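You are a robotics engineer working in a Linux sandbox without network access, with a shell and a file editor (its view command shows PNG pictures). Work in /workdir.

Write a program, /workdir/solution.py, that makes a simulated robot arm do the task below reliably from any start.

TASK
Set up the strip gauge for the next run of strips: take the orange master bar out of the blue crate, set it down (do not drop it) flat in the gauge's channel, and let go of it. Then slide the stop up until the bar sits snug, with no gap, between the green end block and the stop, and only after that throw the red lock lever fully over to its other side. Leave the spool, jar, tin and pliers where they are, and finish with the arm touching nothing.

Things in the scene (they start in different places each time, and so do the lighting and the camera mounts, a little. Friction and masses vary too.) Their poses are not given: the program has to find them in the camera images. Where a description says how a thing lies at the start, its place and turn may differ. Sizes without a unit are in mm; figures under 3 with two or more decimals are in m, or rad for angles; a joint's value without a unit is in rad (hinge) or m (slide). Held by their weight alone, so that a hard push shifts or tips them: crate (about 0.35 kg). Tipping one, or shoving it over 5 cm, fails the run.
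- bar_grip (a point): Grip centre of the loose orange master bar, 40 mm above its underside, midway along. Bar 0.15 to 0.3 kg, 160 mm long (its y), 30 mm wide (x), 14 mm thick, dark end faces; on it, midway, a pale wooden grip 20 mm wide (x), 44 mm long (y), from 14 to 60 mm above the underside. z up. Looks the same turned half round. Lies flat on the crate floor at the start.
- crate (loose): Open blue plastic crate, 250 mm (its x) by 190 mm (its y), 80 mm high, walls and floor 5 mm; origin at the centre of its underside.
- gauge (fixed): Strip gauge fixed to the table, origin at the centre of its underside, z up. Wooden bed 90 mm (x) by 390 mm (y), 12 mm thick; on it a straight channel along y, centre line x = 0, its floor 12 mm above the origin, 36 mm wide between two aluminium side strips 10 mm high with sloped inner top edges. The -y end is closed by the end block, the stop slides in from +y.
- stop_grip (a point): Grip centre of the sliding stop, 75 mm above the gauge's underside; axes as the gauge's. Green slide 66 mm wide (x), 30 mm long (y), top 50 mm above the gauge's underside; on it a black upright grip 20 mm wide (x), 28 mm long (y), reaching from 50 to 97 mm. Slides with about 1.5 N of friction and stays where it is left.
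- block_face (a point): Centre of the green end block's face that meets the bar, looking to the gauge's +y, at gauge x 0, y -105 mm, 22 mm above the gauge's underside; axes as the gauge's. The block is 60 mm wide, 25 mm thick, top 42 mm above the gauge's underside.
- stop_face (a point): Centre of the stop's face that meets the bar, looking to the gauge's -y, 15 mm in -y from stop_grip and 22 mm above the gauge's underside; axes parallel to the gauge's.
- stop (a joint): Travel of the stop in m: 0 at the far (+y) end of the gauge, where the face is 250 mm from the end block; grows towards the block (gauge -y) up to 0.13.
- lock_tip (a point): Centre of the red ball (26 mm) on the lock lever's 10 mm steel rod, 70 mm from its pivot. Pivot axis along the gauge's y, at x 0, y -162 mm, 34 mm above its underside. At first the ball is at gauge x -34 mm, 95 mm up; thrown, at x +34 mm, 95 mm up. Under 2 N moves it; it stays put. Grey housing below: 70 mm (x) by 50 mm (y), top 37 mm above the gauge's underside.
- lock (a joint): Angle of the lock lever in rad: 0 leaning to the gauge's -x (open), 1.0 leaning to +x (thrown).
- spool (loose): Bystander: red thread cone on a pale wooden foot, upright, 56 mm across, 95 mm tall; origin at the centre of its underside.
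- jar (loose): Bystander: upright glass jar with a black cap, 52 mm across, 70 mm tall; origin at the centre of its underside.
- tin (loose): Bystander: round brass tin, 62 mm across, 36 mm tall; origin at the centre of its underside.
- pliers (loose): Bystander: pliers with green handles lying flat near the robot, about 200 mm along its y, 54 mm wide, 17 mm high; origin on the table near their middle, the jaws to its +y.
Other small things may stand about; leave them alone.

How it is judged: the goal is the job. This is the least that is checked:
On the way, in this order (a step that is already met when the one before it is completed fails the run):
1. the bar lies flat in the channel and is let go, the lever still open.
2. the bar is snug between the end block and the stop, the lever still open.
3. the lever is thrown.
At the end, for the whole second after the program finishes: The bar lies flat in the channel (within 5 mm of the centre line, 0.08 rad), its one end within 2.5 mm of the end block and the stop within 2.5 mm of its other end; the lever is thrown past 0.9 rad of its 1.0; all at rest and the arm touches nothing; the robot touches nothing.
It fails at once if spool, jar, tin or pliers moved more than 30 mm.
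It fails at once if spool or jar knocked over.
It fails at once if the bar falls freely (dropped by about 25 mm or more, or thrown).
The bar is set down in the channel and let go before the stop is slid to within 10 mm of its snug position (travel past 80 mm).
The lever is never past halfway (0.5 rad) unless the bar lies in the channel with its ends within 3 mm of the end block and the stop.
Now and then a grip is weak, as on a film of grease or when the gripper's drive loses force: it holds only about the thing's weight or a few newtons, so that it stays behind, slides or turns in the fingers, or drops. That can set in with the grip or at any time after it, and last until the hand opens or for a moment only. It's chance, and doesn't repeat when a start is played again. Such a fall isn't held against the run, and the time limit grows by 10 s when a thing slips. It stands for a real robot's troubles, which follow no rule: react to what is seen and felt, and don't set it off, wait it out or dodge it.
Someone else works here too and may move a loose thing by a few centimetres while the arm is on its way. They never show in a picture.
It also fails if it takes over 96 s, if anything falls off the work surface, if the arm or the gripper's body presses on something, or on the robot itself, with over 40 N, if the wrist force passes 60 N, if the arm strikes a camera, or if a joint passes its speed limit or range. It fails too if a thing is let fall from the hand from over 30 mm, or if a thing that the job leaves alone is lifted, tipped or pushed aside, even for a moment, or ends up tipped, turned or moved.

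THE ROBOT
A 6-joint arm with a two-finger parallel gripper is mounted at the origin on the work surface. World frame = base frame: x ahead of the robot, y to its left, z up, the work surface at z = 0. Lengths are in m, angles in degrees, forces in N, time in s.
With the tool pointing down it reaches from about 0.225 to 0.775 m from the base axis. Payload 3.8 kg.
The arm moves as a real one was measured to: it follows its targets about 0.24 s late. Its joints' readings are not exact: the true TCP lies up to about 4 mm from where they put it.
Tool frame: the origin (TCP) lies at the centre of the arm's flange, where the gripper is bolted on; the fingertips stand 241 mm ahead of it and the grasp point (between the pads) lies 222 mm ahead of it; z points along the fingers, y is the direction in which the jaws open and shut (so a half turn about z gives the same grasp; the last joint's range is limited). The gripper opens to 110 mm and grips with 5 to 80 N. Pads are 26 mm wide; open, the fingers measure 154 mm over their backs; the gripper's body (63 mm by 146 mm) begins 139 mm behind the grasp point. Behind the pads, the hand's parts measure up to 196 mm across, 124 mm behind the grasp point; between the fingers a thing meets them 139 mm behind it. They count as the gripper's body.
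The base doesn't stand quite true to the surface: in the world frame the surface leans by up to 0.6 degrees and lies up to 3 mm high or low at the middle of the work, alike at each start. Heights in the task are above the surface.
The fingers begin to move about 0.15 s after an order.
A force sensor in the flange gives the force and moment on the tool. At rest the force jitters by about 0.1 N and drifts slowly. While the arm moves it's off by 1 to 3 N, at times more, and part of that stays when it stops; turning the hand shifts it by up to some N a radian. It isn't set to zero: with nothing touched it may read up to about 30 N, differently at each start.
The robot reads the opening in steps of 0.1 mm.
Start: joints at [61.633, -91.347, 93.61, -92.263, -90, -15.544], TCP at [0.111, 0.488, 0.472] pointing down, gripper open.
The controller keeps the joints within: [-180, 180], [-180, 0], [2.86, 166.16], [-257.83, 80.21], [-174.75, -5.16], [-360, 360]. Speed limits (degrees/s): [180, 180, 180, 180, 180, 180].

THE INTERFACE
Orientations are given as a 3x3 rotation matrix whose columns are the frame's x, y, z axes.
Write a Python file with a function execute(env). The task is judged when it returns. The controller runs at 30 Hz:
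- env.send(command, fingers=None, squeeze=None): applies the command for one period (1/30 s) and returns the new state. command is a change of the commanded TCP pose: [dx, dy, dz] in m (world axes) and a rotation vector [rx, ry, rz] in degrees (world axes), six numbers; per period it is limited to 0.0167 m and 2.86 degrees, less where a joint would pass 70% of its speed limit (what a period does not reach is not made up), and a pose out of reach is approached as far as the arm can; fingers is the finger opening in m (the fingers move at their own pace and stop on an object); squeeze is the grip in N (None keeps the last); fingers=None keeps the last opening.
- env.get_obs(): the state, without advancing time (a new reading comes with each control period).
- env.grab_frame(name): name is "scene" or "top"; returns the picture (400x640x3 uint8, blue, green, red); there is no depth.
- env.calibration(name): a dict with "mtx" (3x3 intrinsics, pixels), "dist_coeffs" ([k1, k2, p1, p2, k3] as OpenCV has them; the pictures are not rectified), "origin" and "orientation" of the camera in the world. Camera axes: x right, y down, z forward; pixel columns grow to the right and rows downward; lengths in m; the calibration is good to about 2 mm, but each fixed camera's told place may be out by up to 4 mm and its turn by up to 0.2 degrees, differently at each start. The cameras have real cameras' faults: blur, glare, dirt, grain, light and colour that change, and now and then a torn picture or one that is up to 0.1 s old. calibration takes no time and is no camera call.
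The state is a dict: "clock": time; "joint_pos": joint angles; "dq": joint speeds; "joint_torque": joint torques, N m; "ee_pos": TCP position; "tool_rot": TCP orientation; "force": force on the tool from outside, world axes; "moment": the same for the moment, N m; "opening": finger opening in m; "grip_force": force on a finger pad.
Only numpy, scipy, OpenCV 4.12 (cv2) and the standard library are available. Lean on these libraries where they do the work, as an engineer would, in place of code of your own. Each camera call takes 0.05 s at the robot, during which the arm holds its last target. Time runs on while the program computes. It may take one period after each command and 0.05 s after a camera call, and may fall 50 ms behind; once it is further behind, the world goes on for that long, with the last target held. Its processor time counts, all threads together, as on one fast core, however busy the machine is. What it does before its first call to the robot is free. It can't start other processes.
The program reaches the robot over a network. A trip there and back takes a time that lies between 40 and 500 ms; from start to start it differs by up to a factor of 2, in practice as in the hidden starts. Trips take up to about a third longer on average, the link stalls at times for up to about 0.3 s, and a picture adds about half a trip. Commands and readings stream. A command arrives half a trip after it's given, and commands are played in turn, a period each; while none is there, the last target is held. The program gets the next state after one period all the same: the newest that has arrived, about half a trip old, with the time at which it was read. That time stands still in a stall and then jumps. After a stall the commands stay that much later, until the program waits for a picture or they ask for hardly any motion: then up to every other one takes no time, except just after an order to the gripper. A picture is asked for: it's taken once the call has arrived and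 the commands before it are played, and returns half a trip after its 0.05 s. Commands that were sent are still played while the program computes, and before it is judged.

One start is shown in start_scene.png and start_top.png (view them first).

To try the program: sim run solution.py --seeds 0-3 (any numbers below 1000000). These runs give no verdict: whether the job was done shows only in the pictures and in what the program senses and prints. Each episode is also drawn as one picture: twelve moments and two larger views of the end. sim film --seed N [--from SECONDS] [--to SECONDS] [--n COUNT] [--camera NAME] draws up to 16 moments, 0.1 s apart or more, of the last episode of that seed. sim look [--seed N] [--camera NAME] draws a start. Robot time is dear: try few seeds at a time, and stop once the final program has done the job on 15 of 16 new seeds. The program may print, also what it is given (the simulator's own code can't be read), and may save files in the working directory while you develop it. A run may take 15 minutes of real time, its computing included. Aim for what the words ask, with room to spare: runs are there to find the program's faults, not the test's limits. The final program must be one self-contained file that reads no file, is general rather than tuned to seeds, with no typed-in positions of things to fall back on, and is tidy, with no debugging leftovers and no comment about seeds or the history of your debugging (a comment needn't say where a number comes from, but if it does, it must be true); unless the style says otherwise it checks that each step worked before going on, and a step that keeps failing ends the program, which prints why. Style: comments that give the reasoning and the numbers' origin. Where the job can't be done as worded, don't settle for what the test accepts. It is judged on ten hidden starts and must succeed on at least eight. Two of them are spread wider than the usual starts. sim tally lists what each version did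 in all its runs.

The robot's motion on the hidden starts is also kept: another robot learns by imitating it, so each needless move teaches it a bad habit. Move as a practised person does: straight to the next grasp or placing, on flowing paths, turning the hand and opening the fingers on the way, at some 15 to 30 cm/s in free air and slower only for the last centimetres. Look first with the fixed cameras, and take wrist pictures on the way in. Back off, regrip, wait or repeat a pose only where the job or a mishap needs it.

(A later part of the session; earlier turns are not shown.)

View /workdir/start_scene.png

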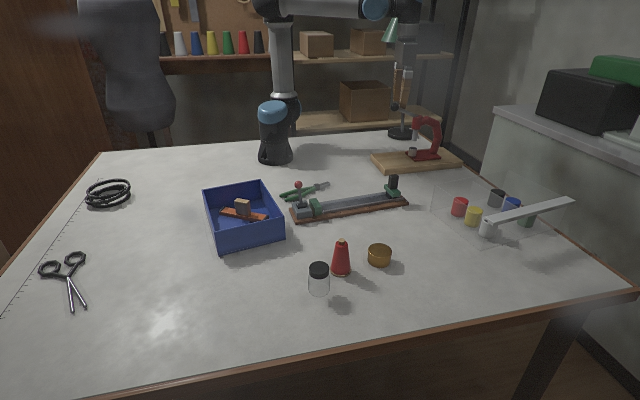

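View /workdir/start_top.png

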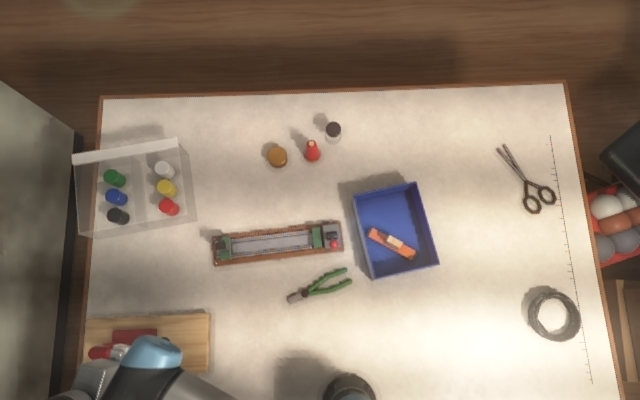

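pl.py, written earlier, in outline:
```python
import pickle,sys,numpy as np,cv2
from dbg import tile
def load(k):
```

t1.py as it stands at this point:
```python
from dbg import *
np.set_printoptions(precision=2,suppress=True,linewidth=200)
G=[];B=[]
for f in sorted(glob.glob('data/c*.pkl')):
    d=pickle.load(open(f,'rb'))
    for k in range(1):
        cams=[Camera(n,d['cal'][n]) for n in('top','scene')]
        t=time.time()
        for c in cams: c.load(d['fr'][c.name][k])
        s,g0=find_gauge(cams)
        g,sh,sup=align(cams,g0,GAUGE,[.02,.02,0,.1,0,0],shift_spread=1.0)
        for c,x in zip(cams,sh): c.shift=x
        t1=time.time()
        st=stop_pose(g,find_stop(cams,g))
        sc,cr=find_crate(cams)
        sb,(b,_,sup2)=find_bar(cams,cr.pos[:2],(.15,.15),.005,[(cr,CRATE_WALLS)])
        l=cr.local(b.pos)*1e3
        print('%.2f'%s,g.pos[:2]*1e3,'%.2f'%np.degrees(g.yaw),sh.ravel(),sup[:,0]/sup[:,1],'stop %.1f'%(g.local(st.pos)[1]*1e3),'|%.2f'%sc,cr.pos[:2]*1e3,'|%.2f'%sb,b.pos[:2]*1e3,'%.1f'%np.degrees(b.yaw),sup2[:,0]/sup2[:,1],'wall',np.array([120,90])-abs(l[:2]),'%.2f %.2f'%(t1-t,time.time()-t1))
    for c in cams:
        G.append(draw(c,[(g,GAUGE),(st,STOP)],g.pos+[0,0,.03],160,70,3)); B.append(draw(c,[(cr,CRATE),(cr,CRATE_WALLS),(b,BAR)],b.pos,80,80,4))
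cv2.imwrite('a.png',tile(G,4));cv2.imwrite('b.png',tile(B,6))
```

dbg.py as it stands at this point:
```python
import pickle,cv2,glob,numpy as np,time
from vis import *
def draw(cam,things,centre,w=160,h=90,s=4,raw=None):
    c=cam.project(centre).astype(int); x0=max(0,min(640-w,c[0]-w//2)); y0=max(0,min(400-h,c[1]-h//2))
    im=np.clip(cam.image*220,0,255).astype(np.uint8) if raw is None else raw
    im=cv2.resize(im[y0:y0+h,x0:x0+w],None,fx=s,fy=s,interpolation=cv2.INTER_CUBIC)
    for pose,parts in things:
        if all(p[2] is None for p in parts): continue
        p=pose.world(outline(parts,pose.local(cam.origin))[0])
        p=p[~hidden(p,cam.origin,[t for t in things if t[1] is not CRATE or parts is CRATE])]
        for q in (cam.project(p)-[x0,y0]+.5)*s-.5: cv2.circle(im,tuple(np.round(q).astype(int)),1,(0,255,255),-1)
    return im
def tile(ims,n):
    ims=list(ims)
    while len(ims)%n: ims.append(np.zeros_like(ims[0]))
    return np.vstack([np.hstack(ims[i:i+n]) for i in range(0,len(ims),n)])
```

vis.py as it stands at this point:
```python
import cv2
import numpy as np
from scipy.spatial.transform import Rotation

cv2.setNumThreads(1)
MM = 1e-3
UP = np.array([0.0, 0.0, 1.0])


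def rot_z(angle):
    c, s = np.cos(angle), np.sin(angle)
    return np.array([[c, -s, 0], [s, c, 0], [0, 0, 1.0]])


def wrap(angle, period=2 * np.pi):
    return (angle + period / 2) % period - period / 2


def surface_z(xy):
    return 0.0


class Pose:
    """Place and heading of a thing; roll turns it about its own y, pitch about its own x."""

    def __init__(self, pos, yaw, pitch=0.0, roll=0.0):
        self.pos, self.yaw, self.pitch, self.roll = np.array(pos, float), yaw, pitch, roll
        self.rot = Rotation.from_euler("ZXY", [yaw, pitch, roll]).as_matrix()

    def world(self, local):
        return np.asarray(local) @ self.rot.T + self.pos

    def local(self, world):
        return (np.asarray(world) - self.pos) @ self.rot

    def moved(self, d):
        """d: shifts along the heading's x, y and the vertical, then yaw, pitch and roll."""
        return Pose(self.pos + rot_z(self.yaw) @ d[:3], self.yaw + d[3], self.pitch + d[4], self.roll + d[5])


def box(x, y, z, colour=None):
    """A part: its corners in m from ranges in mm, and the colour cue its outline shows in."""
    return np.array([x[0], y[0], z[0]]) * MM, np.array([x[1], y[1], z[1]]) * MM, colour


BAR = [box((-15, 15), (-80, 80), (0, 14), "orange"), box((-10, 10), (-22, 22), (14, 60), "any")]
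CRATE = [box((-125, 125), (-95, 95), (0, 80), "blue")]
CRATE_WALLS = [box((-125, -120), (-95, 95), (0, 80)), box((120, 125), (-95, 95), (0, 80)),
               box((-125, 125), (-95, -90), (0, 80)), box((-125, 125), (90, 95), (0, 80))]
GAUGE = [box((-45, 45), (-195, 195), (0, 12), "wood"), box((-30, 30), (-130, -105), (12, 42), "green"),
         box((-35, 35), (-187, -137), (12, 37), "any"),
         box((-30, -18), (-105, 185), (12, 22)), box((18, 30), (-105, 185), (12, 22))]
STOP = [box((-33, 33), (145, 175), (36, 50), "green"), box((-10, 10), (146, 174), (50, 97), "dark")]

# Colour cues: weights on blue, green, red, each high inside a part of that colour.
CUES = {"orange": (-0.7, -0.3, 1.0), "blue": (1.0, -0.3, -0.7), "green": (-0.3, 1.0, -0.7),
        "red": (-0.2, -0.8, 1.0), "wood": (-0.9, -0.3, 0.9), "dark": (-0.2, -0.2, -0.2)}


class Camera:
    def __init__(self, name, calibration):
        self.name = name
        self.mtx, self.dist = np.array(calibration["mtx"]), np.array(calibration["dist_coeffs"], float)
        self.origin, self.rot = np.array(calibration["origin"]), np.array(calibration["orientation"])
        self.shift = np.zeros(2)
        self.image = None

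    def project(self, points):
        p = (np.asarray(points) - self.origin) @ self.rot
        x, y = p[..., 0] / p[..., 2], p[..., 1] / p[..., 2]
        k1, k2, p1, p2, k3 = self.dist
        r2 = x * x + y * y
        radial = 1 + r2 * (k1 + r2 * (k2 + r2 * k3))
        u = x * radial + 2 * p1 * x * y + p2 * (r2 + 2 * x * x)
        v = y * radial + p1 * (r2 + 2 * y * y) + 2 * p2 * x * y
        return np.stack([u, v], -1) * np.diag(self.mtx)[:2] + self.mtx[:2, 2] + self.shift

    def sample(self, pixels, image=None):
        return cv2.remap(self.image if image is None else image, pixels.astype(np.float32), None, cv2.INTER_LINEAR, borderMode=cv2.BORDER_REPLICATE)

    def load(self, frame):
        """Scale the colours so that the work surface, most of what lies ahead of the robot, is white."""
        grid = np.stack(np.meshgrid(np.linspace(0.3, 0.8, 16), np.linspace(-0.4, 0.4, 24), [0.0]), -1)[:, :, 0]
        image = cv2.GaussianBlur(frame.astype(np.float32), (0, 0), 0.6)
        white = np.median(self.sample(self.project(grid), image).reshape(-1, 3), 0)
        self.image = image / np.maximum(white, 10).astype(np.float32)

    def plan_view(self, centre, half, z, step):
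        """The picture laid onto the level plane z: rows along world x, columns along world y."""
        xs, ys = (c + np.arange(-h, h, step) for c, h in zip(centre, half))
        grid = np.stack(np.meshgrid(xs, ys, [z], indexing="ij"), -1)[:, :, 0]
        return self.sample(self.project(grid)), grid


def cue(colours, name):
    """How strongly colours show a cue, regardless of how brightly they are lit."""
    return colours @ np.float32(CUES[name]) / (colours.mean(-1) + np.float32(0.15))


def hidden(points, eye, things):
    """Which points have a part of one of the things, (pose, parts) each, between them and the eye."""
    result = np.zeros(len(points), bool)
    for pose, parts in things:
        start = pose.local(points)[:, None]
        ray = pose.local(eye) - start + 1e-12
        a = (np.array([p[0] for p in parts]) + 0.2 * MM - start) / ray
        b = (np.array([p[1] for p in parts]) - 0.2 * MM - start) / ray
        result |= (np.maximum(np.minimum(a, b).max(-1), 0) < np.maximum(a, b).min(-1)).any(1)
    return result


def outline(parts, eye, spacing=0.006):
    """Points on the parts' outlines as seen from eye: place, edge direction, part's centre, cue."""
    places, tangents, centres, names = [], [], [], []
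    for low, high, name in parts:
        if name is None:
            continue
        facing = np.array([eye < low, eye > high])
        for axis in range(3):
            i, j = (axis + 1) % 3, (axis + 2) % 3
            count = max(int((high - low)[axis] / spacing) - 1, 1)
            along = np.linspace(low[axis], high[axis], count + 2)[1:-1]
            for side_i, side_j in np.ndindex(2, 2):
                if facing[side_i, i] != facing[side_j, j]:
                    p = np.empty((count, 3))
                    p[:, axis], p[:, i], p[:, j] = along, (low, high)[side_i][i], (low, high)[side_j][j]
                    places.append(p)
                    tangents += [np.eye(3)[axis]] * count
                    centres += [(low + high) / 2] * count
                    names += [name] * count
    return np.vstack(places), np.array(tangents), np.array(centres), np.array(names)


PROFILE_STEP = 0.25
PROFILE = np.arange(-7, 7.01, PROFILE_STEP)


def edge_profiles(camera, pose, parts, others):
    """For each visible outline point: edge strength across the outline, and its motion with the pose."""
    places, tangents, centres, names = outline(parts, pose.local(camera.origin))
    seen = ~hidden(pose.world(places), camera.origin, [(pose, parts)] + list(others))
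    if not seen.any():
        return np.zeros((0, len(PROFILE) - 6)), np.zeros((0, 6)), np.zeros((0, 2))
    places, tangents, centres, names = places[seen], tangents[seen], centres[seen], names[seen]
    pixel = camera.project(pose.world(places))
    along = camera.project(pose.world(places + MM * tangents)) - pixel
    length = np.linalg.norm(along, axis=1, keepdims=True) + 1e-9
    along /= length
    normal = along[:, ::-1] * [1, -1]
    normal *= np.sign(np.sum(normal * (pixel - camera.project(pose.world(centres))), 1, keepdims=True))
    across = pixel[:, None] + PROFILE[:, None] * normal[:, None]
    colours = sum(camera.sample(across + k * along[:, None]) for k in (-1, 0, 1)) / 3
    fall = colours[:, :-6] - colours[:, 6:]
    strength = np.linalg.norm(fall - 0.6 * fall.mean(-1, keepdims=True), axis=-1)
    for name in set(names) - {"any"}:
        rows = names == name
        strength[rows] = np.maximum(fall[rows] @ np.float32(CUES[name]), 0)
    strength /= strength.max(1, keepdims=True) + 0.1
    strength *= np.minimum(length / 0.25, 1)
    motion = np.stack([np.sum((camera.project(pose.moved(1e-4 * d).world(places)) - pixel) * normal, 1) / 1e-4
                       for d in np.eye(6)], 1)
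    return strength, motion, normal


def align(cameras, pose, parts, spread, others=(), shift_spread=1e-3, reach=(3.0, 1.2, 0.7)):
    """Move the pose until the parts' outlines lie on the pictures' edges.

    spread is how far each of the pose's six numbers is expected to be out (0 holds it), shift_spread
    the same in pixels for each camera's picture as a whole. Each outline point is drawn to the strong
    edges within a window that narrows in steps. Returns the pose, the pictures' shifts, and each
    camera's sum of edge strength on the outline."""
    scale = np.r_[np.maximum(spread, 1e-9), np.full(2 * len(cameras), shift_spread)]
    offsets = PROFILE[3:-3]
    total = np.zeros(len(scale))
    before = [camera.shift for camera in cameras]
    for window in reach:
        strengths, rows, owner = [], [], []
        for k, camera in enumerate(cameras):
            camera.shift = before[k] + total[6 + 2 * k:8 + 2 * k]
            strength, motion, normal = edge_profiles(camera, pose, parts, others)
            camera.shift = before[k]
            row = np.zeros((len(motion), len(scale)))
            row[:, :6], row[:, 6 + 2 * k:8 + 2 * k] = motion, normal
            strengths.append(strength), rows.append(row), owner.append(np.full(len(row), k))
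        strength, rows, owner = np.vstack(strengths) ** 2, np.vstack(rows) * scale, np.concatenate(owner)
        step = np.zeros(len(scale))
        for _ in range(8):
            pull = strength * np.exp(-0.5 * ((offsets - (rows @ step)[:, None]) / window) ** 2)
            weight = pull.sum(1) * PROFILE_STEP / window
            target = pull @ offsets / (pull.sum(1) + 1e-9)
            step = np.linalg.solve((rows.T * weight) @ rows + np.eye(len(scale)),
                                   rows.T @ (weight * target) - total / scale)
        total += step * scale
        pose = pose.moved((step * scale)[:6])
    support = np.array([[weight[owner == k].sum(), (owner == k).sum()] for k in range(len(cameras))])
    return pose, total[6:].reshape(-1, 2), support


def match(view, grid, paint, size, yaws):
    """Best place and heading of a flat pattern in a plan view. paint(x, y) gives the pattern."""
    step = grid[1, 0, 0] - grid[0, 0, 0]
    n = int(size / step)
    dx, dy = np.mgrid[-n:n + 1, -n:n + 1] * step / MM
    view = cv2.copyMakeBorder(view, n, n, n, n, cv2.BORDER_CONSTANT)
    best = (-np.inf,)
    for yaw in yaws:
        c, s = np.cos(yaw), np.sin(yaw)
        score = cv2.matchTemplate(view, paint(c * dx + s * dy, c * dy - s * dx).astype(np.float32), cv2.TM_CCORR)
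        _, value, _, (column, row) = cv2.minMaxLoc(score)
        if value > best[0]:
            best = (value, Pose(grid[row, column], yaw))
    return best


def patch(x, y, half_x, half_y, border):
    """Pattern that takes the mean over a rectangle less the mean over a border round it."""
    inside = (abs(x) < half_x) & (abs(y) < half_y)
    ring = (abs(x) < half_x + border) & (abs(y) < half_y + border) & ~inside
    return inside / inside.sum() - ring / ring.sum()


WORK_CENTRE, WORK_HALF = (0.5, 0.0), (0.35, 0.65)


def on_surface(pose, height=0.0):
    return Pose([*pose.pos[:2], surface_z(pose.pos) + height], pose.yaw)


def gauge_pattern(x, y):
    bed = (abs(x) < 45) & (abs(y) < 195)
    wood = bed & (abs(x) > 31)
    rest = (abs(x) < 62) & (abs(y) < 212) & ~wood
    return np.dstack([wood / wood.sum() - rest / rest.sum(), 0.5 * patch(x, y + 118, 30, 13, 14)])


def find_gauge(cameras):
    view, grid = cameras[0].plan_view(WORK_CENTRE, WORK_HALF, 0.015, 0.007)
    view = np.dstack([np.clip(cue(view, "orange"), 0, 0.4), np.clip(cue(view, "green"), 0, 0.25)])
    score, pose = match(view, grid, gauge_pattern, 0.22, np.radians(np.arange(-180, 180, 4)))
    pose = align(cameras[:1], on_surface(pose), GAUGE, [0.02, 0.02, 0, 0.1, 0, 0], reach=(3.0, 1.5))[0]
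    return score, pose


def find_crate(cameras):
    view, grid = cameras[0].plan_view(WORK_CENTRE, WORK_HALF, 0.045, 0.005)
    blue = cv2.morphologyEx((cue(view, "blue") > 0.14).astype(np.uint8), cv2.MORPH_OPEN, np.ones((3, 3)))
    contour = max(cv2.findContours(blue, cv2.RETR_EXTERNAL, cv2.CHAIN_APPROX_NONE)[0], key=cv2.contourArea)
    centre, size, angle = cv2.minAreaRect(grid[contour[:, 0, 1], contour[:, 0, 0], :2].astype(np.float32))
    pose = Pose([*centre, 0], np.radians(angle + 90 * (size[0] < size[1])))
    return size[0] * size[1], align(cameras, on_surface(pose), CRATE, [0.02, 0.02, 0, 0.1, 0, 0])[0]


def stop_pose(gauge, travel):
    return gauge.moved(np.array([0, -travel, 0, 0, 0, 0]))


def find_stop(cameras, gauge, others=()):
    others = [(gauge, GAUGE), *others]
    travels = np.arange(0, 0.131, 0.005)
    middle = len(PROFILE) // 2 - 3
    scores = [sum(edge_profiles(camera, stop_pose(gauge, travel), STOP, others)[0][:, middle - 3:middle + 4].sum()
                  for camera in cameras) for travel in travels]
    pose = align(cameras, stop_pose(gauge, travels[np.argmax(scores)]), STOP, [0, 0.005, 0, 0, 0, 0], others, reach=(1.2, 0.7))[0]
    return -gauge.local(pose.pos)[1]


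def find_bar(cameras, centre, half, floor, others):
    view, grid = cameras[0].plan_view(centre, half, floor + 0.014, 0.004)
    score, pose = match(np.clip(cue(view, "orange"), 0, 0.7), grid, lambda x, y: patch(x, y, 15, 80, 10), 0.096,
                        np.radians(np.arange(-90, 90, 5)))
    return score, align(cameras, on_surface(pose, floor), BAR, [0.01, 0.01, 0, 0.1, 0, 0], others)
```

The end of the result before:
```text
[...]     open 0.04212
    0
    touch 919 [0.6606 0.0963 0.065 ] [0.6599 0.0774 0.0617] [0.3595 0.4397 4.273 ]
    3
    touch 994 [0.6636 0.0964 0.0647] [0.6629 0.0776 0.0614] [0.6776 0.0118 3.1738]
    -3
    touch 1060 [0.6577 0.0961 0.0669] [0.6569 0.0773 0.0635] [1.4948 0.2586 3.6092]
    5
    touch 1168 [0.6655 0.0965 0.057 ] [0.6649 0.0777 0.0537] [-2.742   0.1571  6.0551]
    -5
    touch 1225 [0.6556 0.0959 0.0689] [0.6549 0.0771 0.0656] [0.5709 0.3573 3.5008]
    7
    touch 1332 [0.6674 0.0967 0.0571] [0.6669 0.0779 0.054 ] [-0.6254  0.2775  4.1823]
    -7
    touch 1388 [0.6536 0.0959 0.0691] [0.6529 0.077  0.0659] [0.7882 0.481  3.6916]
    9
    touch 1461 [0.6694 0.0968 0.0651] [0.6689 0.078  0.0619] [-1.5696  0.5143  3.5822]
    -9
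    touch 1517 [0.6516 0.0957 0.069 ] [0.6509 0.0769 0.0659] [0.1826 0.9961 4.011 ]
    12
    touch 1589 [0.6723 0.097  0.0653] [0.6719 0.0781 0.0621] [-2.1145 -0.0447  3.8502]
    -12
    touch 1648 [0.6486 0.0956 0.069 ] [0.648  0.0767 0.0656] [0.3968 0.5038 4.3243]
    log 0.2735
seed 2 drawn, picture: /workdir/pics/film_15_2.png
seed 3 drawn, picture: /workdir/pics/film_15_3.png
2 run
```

```bash
cd /workdir; cat > t3.py <<'E'
from pl import *
np.set_printoptions(precision=2,suppress=True,linewidth=200)
for k,yaw,T in(('0.2602',-.175,[917,992,1101,1168,1277,1336,1411,1467,1542,1598,1667]),('0.2735',.059,[919,994,1060,1168,1225,1332,1388,1461,1517,1589,1648])):
    d=load(k); c,s=np.cos(yaw),np.sin(yaw); R=np.array([[c,-s,0],[s,c,0],[0,0,1]])
    print(np.argmax(np.linalg.norm(d['F']-d['F'][0],axis=1)))
    for dx,n in sorted(zip([0,3,-3,5,-5,7,-7,9,-9,12,-12],T)):
        F=(d['F'][n-5:n+12]-d['F'][n-14:n-7].mean(0))@R; M=(d['M'][n-5:n+12]-d['M'][n-14:n-7].mean(0))@R
        print(dx,'z %.1f'%(d['p'][n-1,2]*1e3)); print('  Fz',F[::2,2],' Fx',F[::2,0]);print('  My',M[::2,1],' Mx',M[::4,0],' Mz',M[::4,2])
E
python3 t3.py; python3 pl.py 0.2602 680 1700
```

View /workdir/p.png

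```text
728
-12 z 66.2
  Fz [0.15 1.18 2.95 3.75 5.23 6.71 7.81 8.04 5.62]  Fx [0.27 0.59 0.95 1.66 2.17 3.11 3.81 3.14 3.33]
  My [-0.01 -0.21 -0.42 -0.61 -0.81 -1.02 -1.21 -1.26 -1.18]  Mx [0.01 0.04 0.03 0.01 0.07]  Mz [-0.01 -0.03 -0.03 -0.01 -0.02]
-9 z 64.2
  Fz [ 0.3   0.37  3.19  6.44  8.96 12.1  15.17 15.22 11.66]  Fx [-0.02 -0.24  0.15  0.19 -0.18 -0.23 -0.4  -0.93 -1.21]
  My [-0.   -0.01 -0.05  0.01  0.11  0.19  0.27  0.37  0.43]  Mx [ 0.   -0.   -0.19 -0.35 -0.25]  Mz [ 0.   -0.02 -0.02 -0.02 -0.03]
-7 z 64.2
  Fz [ 0.27  0.68  3.21  5.66  8.97 11.62 14.52 14.72 10.62]  Fx [ 0.06 -0.04 -0.03 -0.18 -0.26 -0.09 -0.43 -0.68 -1.27]
  My [-0.   -0.01 -0.    0.04  0.12  0.19  0.24  0.33  0.41]  Mx [ 0.01  0.08 -0.12 -0.28 -0.21]  Mz [-0.   -0.   -0.    0.01  0.  ]
-5 z 56.3
  Fz [-0.44  0.54  4.16  9.29 12.87 17.93 20.68 17.92  3.54]  Fx [ 0.04  0.12 -0.62 -3.4  -4.44 -5.73 -6.74 -5.99  0.46]
  My [-0.    0.06  0.38  1.1   1.35  1.77  2.05  1.78 -0.07]  Mx [-0.   -0.06 -0.4  -0.62 -0.02]  Mz [ 0.   -0.03 -0.02 -0.03 -0.01]
-3 z 56.3
  Fz [-0.35  0.37  4.46  9.19 13.1  17.33 20.55 16.69  3.16]  Fx [-0.29 -0.16 -1.55 -3.95 -4.19 -5.48 -6.84 -5.5   0.31]
  My [-0.    0.07  0.4   1.11  1.32  1.72  2.07  1.67 -0.06]  Mx [ 0.   -0.07 -0.38 -0.61 -0.03]  Mz [ 0.01 -0.02 -0.02 -0.02 -0.  ]
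0 z 64.2
  Fz [-0.55  0.88  4.43  9.1  13.6  17.66 21.75 21.59 17.54]  Fx [-0.19 -0.66 -1.66 -3.18 -5.26 -6.97 -8.67 -8.65 -7.25]
  My [-0.01  0.05  0.37  0.97  1.56  2.15  2.69  2.72  2.22]  Mx [-0.   -0.1  -0.41 -0.71 -0.6 ]  Mz [-0.   -0.02 -0.04 -0.05 -0.04]
3 z 64.3
  Fz [ 0.45  0.48  5.42 10.22 13.83 16.58 19.68 23.78 26.19]  Fx [ -0.1   -0.09  -2.73  -4.62  -5.38  -7.16  -8.41 -10.26 -11.44]
  My [0.07 0.1  0.83 1.42 1.85 2.23 2.68 3.19 3.49]  Mx [-0.03 -0.19 -0.5  -0.74 -0.99]  Mz [-0.02 -0.09 -0.12 -0.13 -0.13]
5 z 66.1
  Fz [ 0.38  1.42  3.36  7.6  10.84 14.3  18.17 20.33 17.29]  Fx [ 0.29 -0.44 -1.45 -4.05 -5.2  -7.   -8.98 -9.65 -8.57]
  My [0.04 0.24 0.59 1.22 1.73 2.33 2.89 3.2  2.86]  Mx [-0.02 -0.09 -0.35 -0.58 -0.57]  Mz [-0.02 -0.1  -0.13 -0.14 -0.13]
7 z 67.9
  Fz [ 0.04  1.46  3.18  5.97 10.17 13.78 17.47 18.9  14.74]  Fx [-0.12 -0.35 -1.51 -3.13 -4.77 -6.51 -8.89 -8.79 -7.24]
  My [0.   0.19 0.5  0.99 1.61 2.15 2.82 2.97 2.5 ]  Mx [-0.   -0.08 -0.32 -0.56 -0.48]  Mz [-0.   -0.09 -0.12 -0.13 -0.12]
9 z 68.6
  Fz [ 0.34  0.38  3.07  7.01 10.56 14.19 17.28 18.27 14.97]  Fx [-0.15 -0.39 -0.81 -1.85 -3.06 -3.71 -4.79 -4.99 -3.86]
  My [0.01 0.   0.21 0.55 0.86 1.16 1.43 1.52 1.17]  Mx [-0.   -0.04 -0.26 -0.41 -0.34]  Mz [ 0.   -0.02 -0.02 -0.02 -0.02]
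12 z 68.5
  Fz [-0.07  0.78  4.38  7.38 11.75 14.63 17.91 19.21 16.51]  Fx [-0.13  0.14 -1.21 -1.76 -3.6  -4.24 -5.3  -5.07 -4.21]
  My [0.   0.04 0.31 0.61 0.96 1.23 1.51 1.59 1.35]  Mx [ 0.   -0.06 -0.29 -0.45 -0.39]  Mz [-0.   -0.01 -0.02 -0.02 -0.01]
1599
-12 z 69.0
  Fz [ 0.22  2.73  5.5   7.82 10.59 13.59 15.99 18.37 19.84]  Fx [ 0.14  0.05  0.43  0.04 -0.29 -0.27 -0.24 -0.34 -0.65]
  My [-0.    0.01  0.08  0.14  0.2   0.25  0.31  0.35  0.4 ]  Mx [0.   0.11 0.2  0.3  0.35]  Mz [-0.   -0.02 -0.02 -0.02 -0.02]
-9 z 69.0
  Fz [-0.17  0.56  3.57  6.23  8.65 11.29 13.83 16.17 17.37]  Fx [ 0.17 -0.1  -0.37 -0.28  0.08 -0.11 -0.03  0.19  0.27]
  My [-0.01 -0.03 -0.01  0.01  0.03  0.05  0.06  0.08  0.12]  Mx [-0.01  0.07  0.16  0.25  0.31]  Mz [-0.   -0.01 -0.01 -0.   -0.01]
-7 z 69.1
  Fz [-0.02  0.83  3.62  5.66  8.3  10.57 13.27 15.44 16.56]  Fx [-0.22 -0.09  0.07  0.17  0.49  0.71  0.87  1.24  0.78]
  My [-0.01 -0.04 -0.05 -0.04 -0.05 -0.06 -0.06 -0.07 -0.04]  Mx [0.   0.08 0.17 0.26 0.32]  Mz [-0.    0.   -0.01 -0.01 -0.01]
-5 z 68.9
  Fz [0.23 1.58 3.94 3.68 4.45 5.38 7.2  8.04 8.85]  Fx [0.08 0.31 0.39 1.69 2.6  2.69 3.19 3.66 4.02]
  My [-0.   -0.04 -0.1  -0.41 -0.74 -0.9  -1.12 -1.32 -1.42]  Mx [ 0.01 -0.    0.13  0.15  0.15]  Mz [-0.   -0.01 -0.08 -0.08 -0.08]
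-3 z 66.9
  Fz [ 0.98  1.86  3.23  4.04  6.21  7.41  8.39  9.69 10.05]  Fx [0.66 1.34 1.99 2.24 3.3  3.79 4.47 5.04 5.27]
  My [-0.13 -0.29 -0.52 -0.69 -0.9  -1.1  -1.28 -1.49 -1.58]  Mx [0.04 0.12 0.13 0.15 0.17]  Mz [-0.03 -0.07 -0.08 -0.08 -0.08]
0 z 65.0
  Fz [-0.33  1.91  4.16  6.1   8.75 11.53 13.73 16.61 17.01]  Fx [-0.22  0.11  0.32  0.31  0.72  0.99  0.7   0.59  0.82]
  My [ 0.01 -0.15 -0.15 -0.16 -0.14 -0.13 -0.13 -0.14 -0.08]  Mx [-0.    0.09  0.18  0.27  0.31]  Mz [ 0.   -0.05 -0.05 -0.05 -0.06]
3 z 64.7
  Fz [ 0.36  1.41  2.99 -0.19  0.39  0.15  0.33  0.58  0.39]  Fx [0.15 0.16 0.48 0.13 1.08 0.7  0.71 0.34 0.98]
  My [ 0.   -0.05 -0.18 -0.22 -0.36 -0.38 -0.38 -0.39 -0.41]  Mx [-0.    0.06  0.01  0.01  0.01]  Mz [ 0.   -0.03 -0.08 -0.09 -0.09]
5 z 57.0
  Fz [ 0.07  0.95  6.21  9.71 13.45 17.02 20.46 23.53 21.93]  Fx [-0.11 -0.49 -2.41 -2.43 -3.92 -4.81 -6.09 -6.89 -6.53]
  My [-0.    0.04  0.63  0.87  1.31  1.67  2.02  2.32  2.18]  Mx [-0.    0.09  0.11  0.16  0.15]  Mz [ 0.   -0.02 -0.   -0.01 -0.01]
7 z 57.1
  Fz [-0.39 -0.05  4.27  7.79 10.86 14.75 18.02 21.58 20.12]  Fx [-0.07 -0.1  -1.02 -2.73 -2.92 -4.36 -5.   -6.33 -5.75]
  My [ 0.   -0.    0.32  0.91  1.06  1.49  1.81  2.17  2.  ]  Mx [-0.    0.05  0.08  0.13  0.13]  Mz [ 0.01 -0.01 -0.   -0.01 -0.01]
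9 z 65.1
  Fz [ 0.12  0.32  3.81  7.43 10.51 14.31 17.85 20.54 21.83]  Fx [ 0.01 -0.21 -1.09 -2.32 -3.5  -4.86 -6.17 -7.54 -8.13]
  My [ 0.   -0.    0.33  0.81  1.19  1.7   2.1   2.53  2.69]  Mx [-0.01  0.04  0.17  0.33  0.39]  Mz [ 0.   -0.02 -0.04 -0.05 -0.07]
12 z 65.3
  Fz [ 0.4   1.23  3.68  7.47 11.16 14.57 18.85 22.54 23.05]  Fx [-0.1  -0.5  -1.95 -3.39 -4.38 -5.83 -7.72 -8.66 -8.84]
  My [0.   0.24 0.6  1.03 1.47 1.92 2.46 2.89 3.01]  Mx [-0.   -0.07  0.    0.07  0.1 ]  Mz [ 0.   -0.08 -0.12 -0.11 -0.13]
```

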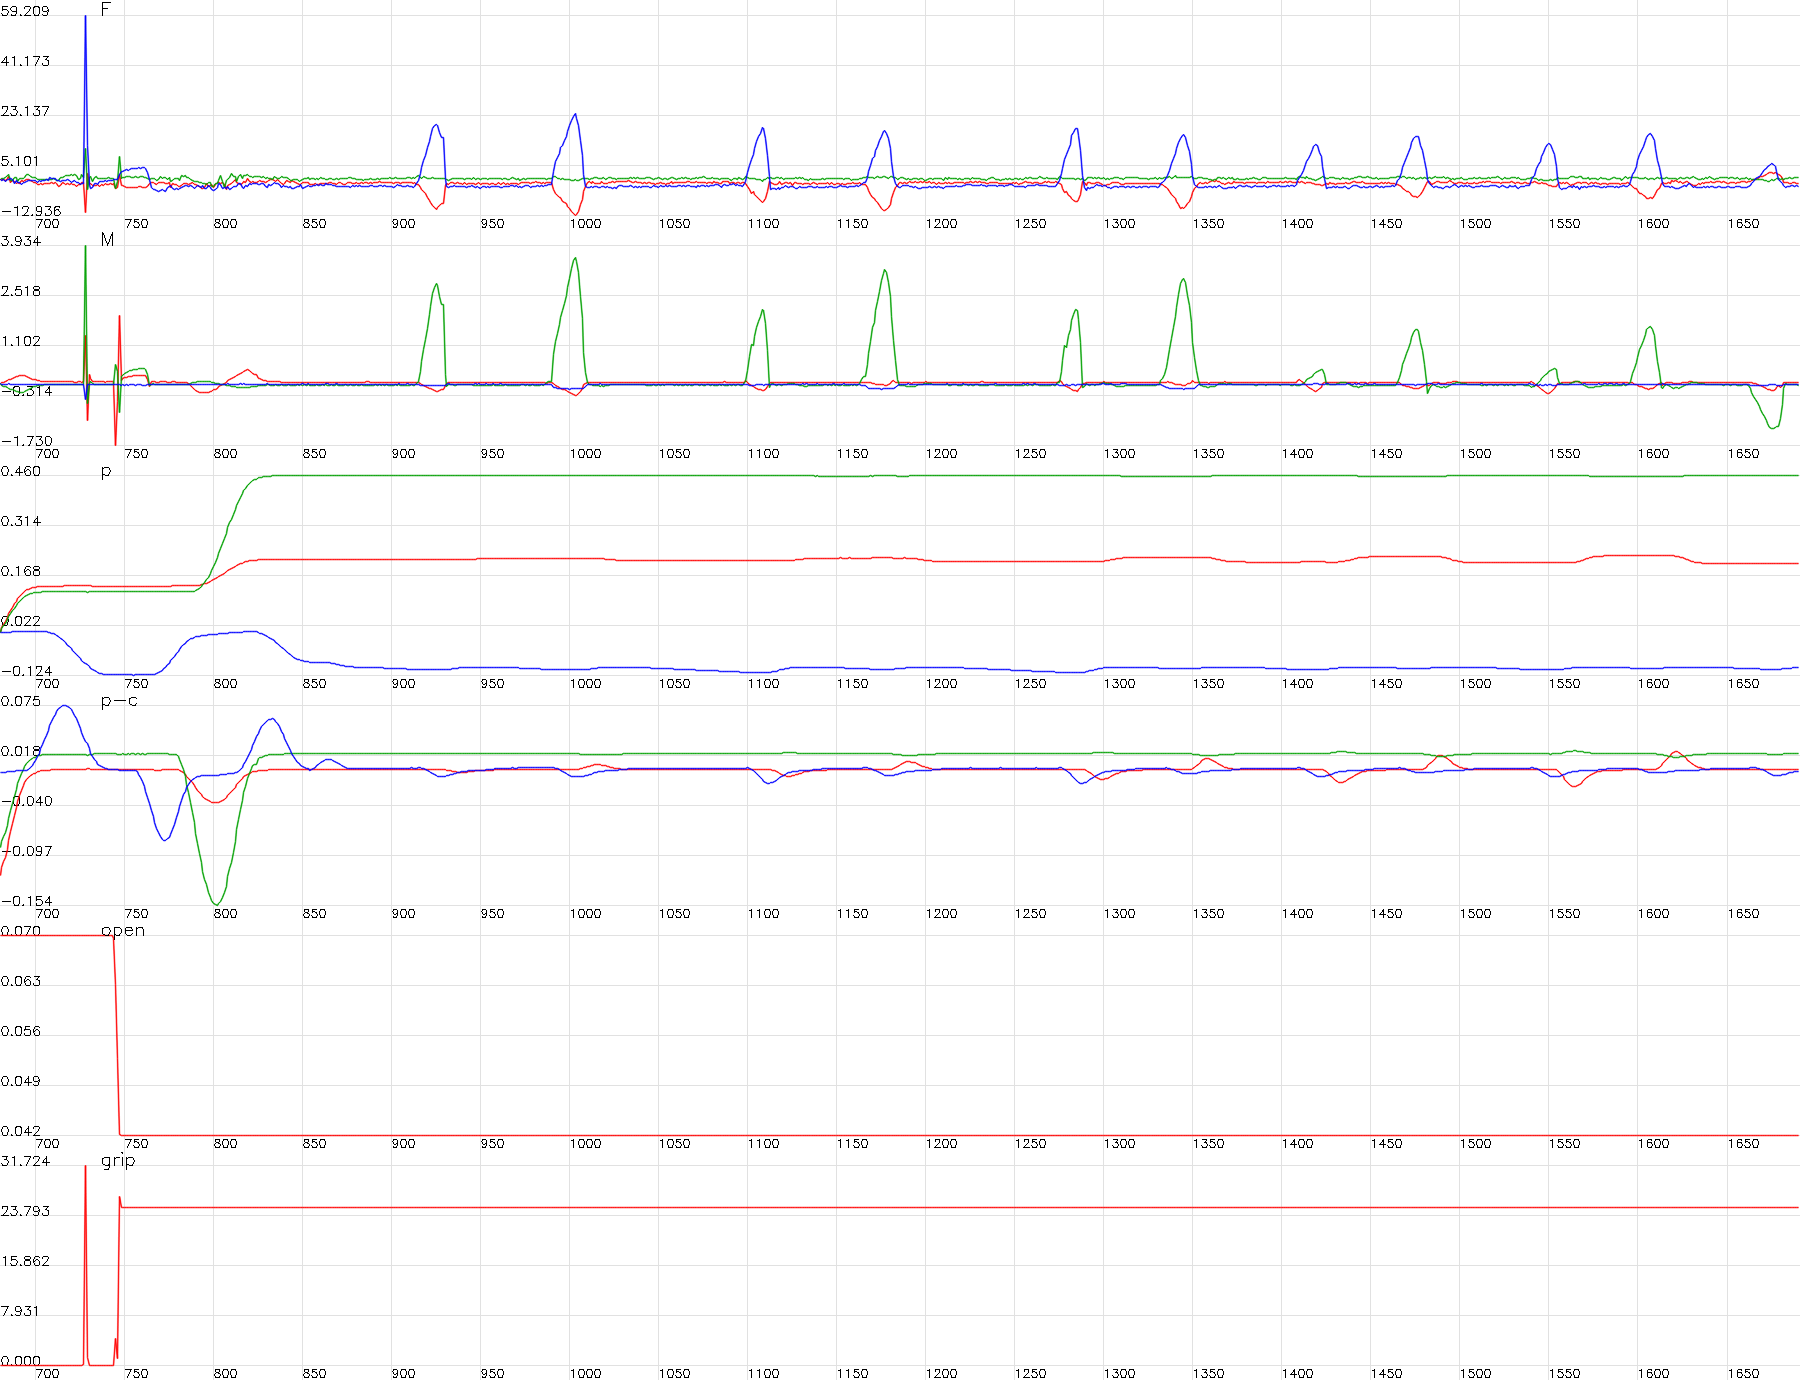

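```bash
cd /workdir; python3 - <<'E'
s=open('vis.py').read()
s=s.replace("    return 0.0\n","    return 0.0018 + 0.0074 * (xy[0] - 0.5) + 0.0008 * xy[1]\n")
open('vis.py','w').write(s)
E
python3 t1.py | cut -c1-90
cat > t4.py <<'E'
from dbg import *
from pl import load
np.set_printoptions(precision=2,suppress=True,linewidth=200)
V=[]
for k,true in(('0.2602',-3.5),('0.2735',5.9)):
    d=load(k); cams=[Camera(n,d['cal'][n]) for n in('top','scene')]
    fr=d['frames']
    for c,f in zip(cams,fr): c.load(f[3])
    g,sh,sup=align(cams,find_gauge(cams)[1],GAUGE,[.02,.02,0,.1,0,0],shift_spread=1.0)
    for c,x in zip(cams,sh): c.shift=x
    cr=find_crate(cams)[1]; b=find_bar(cams,cr.pos[:2],(.15,.15),.005,[(cr,CRATE_WALLS)])[1][0]
    for i,off in((3,0),(5,-12)):
        c=cams[1]; c.load(fr[i][3]); o=fr[i][2]; p=o['ee_pos']+.222*o['tool_rot'][:,2]
        b0=Pose(p-UP*(.048-b.pos[2]),g.yaw)
        g2,sh,_=align([c],g,GAUGE,[0]*6,[(b0,BAR)],shift_spread=1.0,reach=(1.2,.7))
        b1,_,sup=align([c],b0,BAR,[.02,.01,0,.01,0,0])
        print(k,'kin',g.local(b0.pos)*1e3,'fit',g.local(b1.pos)*1e3,'truth',off-true,sup,sh)
        V.append(draw(c,[(g,GAUGE),(b1,BAR)],b1.pos,110,70,8))
cv2.imwrite('a.png',tile(V,2))
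E
python3 t4.py
```

View /workdir/a.png

```text
0.20 [629.43  96.66] -6.60 [ 0.56 -0.35  0.45 -0.08] [0.4  0.34] stop -7.6 |0.06 [ 472.17 
0.24 [636.06  83.12] -10.40 [ 0.5  -0.44  0.37 -0.52] [0.46 0.31] stop -12.8 |0.06 [ 552.9
0.18 [504.62 201.73] -11.67 [-0.35 -0.1  -0.35  0.3 ] [0.41 0.37] stop -19.9 |0.05 [ 449.1
0.24 [484.51  81.44] 7.05 [ 0.25 -1.19  0.01 -0.92] [0.53 0.4 ] stop -1.2 |0.06 [ 464.79 -
0.20 [545.17 204.92] 7.61 [-0.05 -0.68 -0.24  0.12] [0.44 0.45] stop -22.2 |0.06 [ 624.44 
0.26 [616.56 133.12] -10.05 [ 0.09 -1.4  -0.02 -0.24] [0.56 0.44] stop -14.1 |0.06 [ 544.8
0.22 [659.46  90.36] 3.42 [ 0.65 -0.55  0.41  0.35] [0.42 0.36] stop -13.6 |0.06 [ 467.1  
0.26 [427.33 292.97] 7.19 [0.25 0.05 0.28 1.07] [0.46 0.46] stop -6.1 |0.06 [ 568.91 -200.
0.26 [507.62 140.8 ] -4.03 [ 0.62 -0.09  0.62  0.26] [0.44 0.33] stop -16.3 |0.06 [ 442.25
0.27 [502.9  207.86] -1.20 [ 0.21 -0.05  0.25  0.23] [0.51 0.3 ] stop -5.9 |0.06 [ 536.35 
0.22 [615.59 176.71] 7.93 [-0.84  0.19 -0.72  1.29] [0.46 0.3 ] stop -27.9 |0.06 [ 636.09 
0.20 [514.22 106.25] -4.73 [-0.1  -1.45 -0.35 -1.9 ] [0.44 0.38] stop -12.2 |0.06 [ 661.68
0.2602 kin [-3.07  5.72 40.89] fit [ 5.81  5.25 40.89] truth 3.5 [[47.14 80.  ]] [[-0.01 -0.03]]
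0.2602 kin [-15.11   5.71  26.89] fit [-6.02  5.24 26.89] truth -8.5 [[44.14 80.  ]] [[-0.01 -0.02]]
0.2735 kin [ 1.28  5.81 40.16] fit [-2.72 11.84 40.16] truth -5.9 [[54.02 79.  ]] [[0.04 0.07]]
0.2735 kin [-10.75   5.84  26.19] fit [-15.03  12.19  26.19] truth -17.9 [[53.84 79.  ]] [[0.04 0.05]]
```

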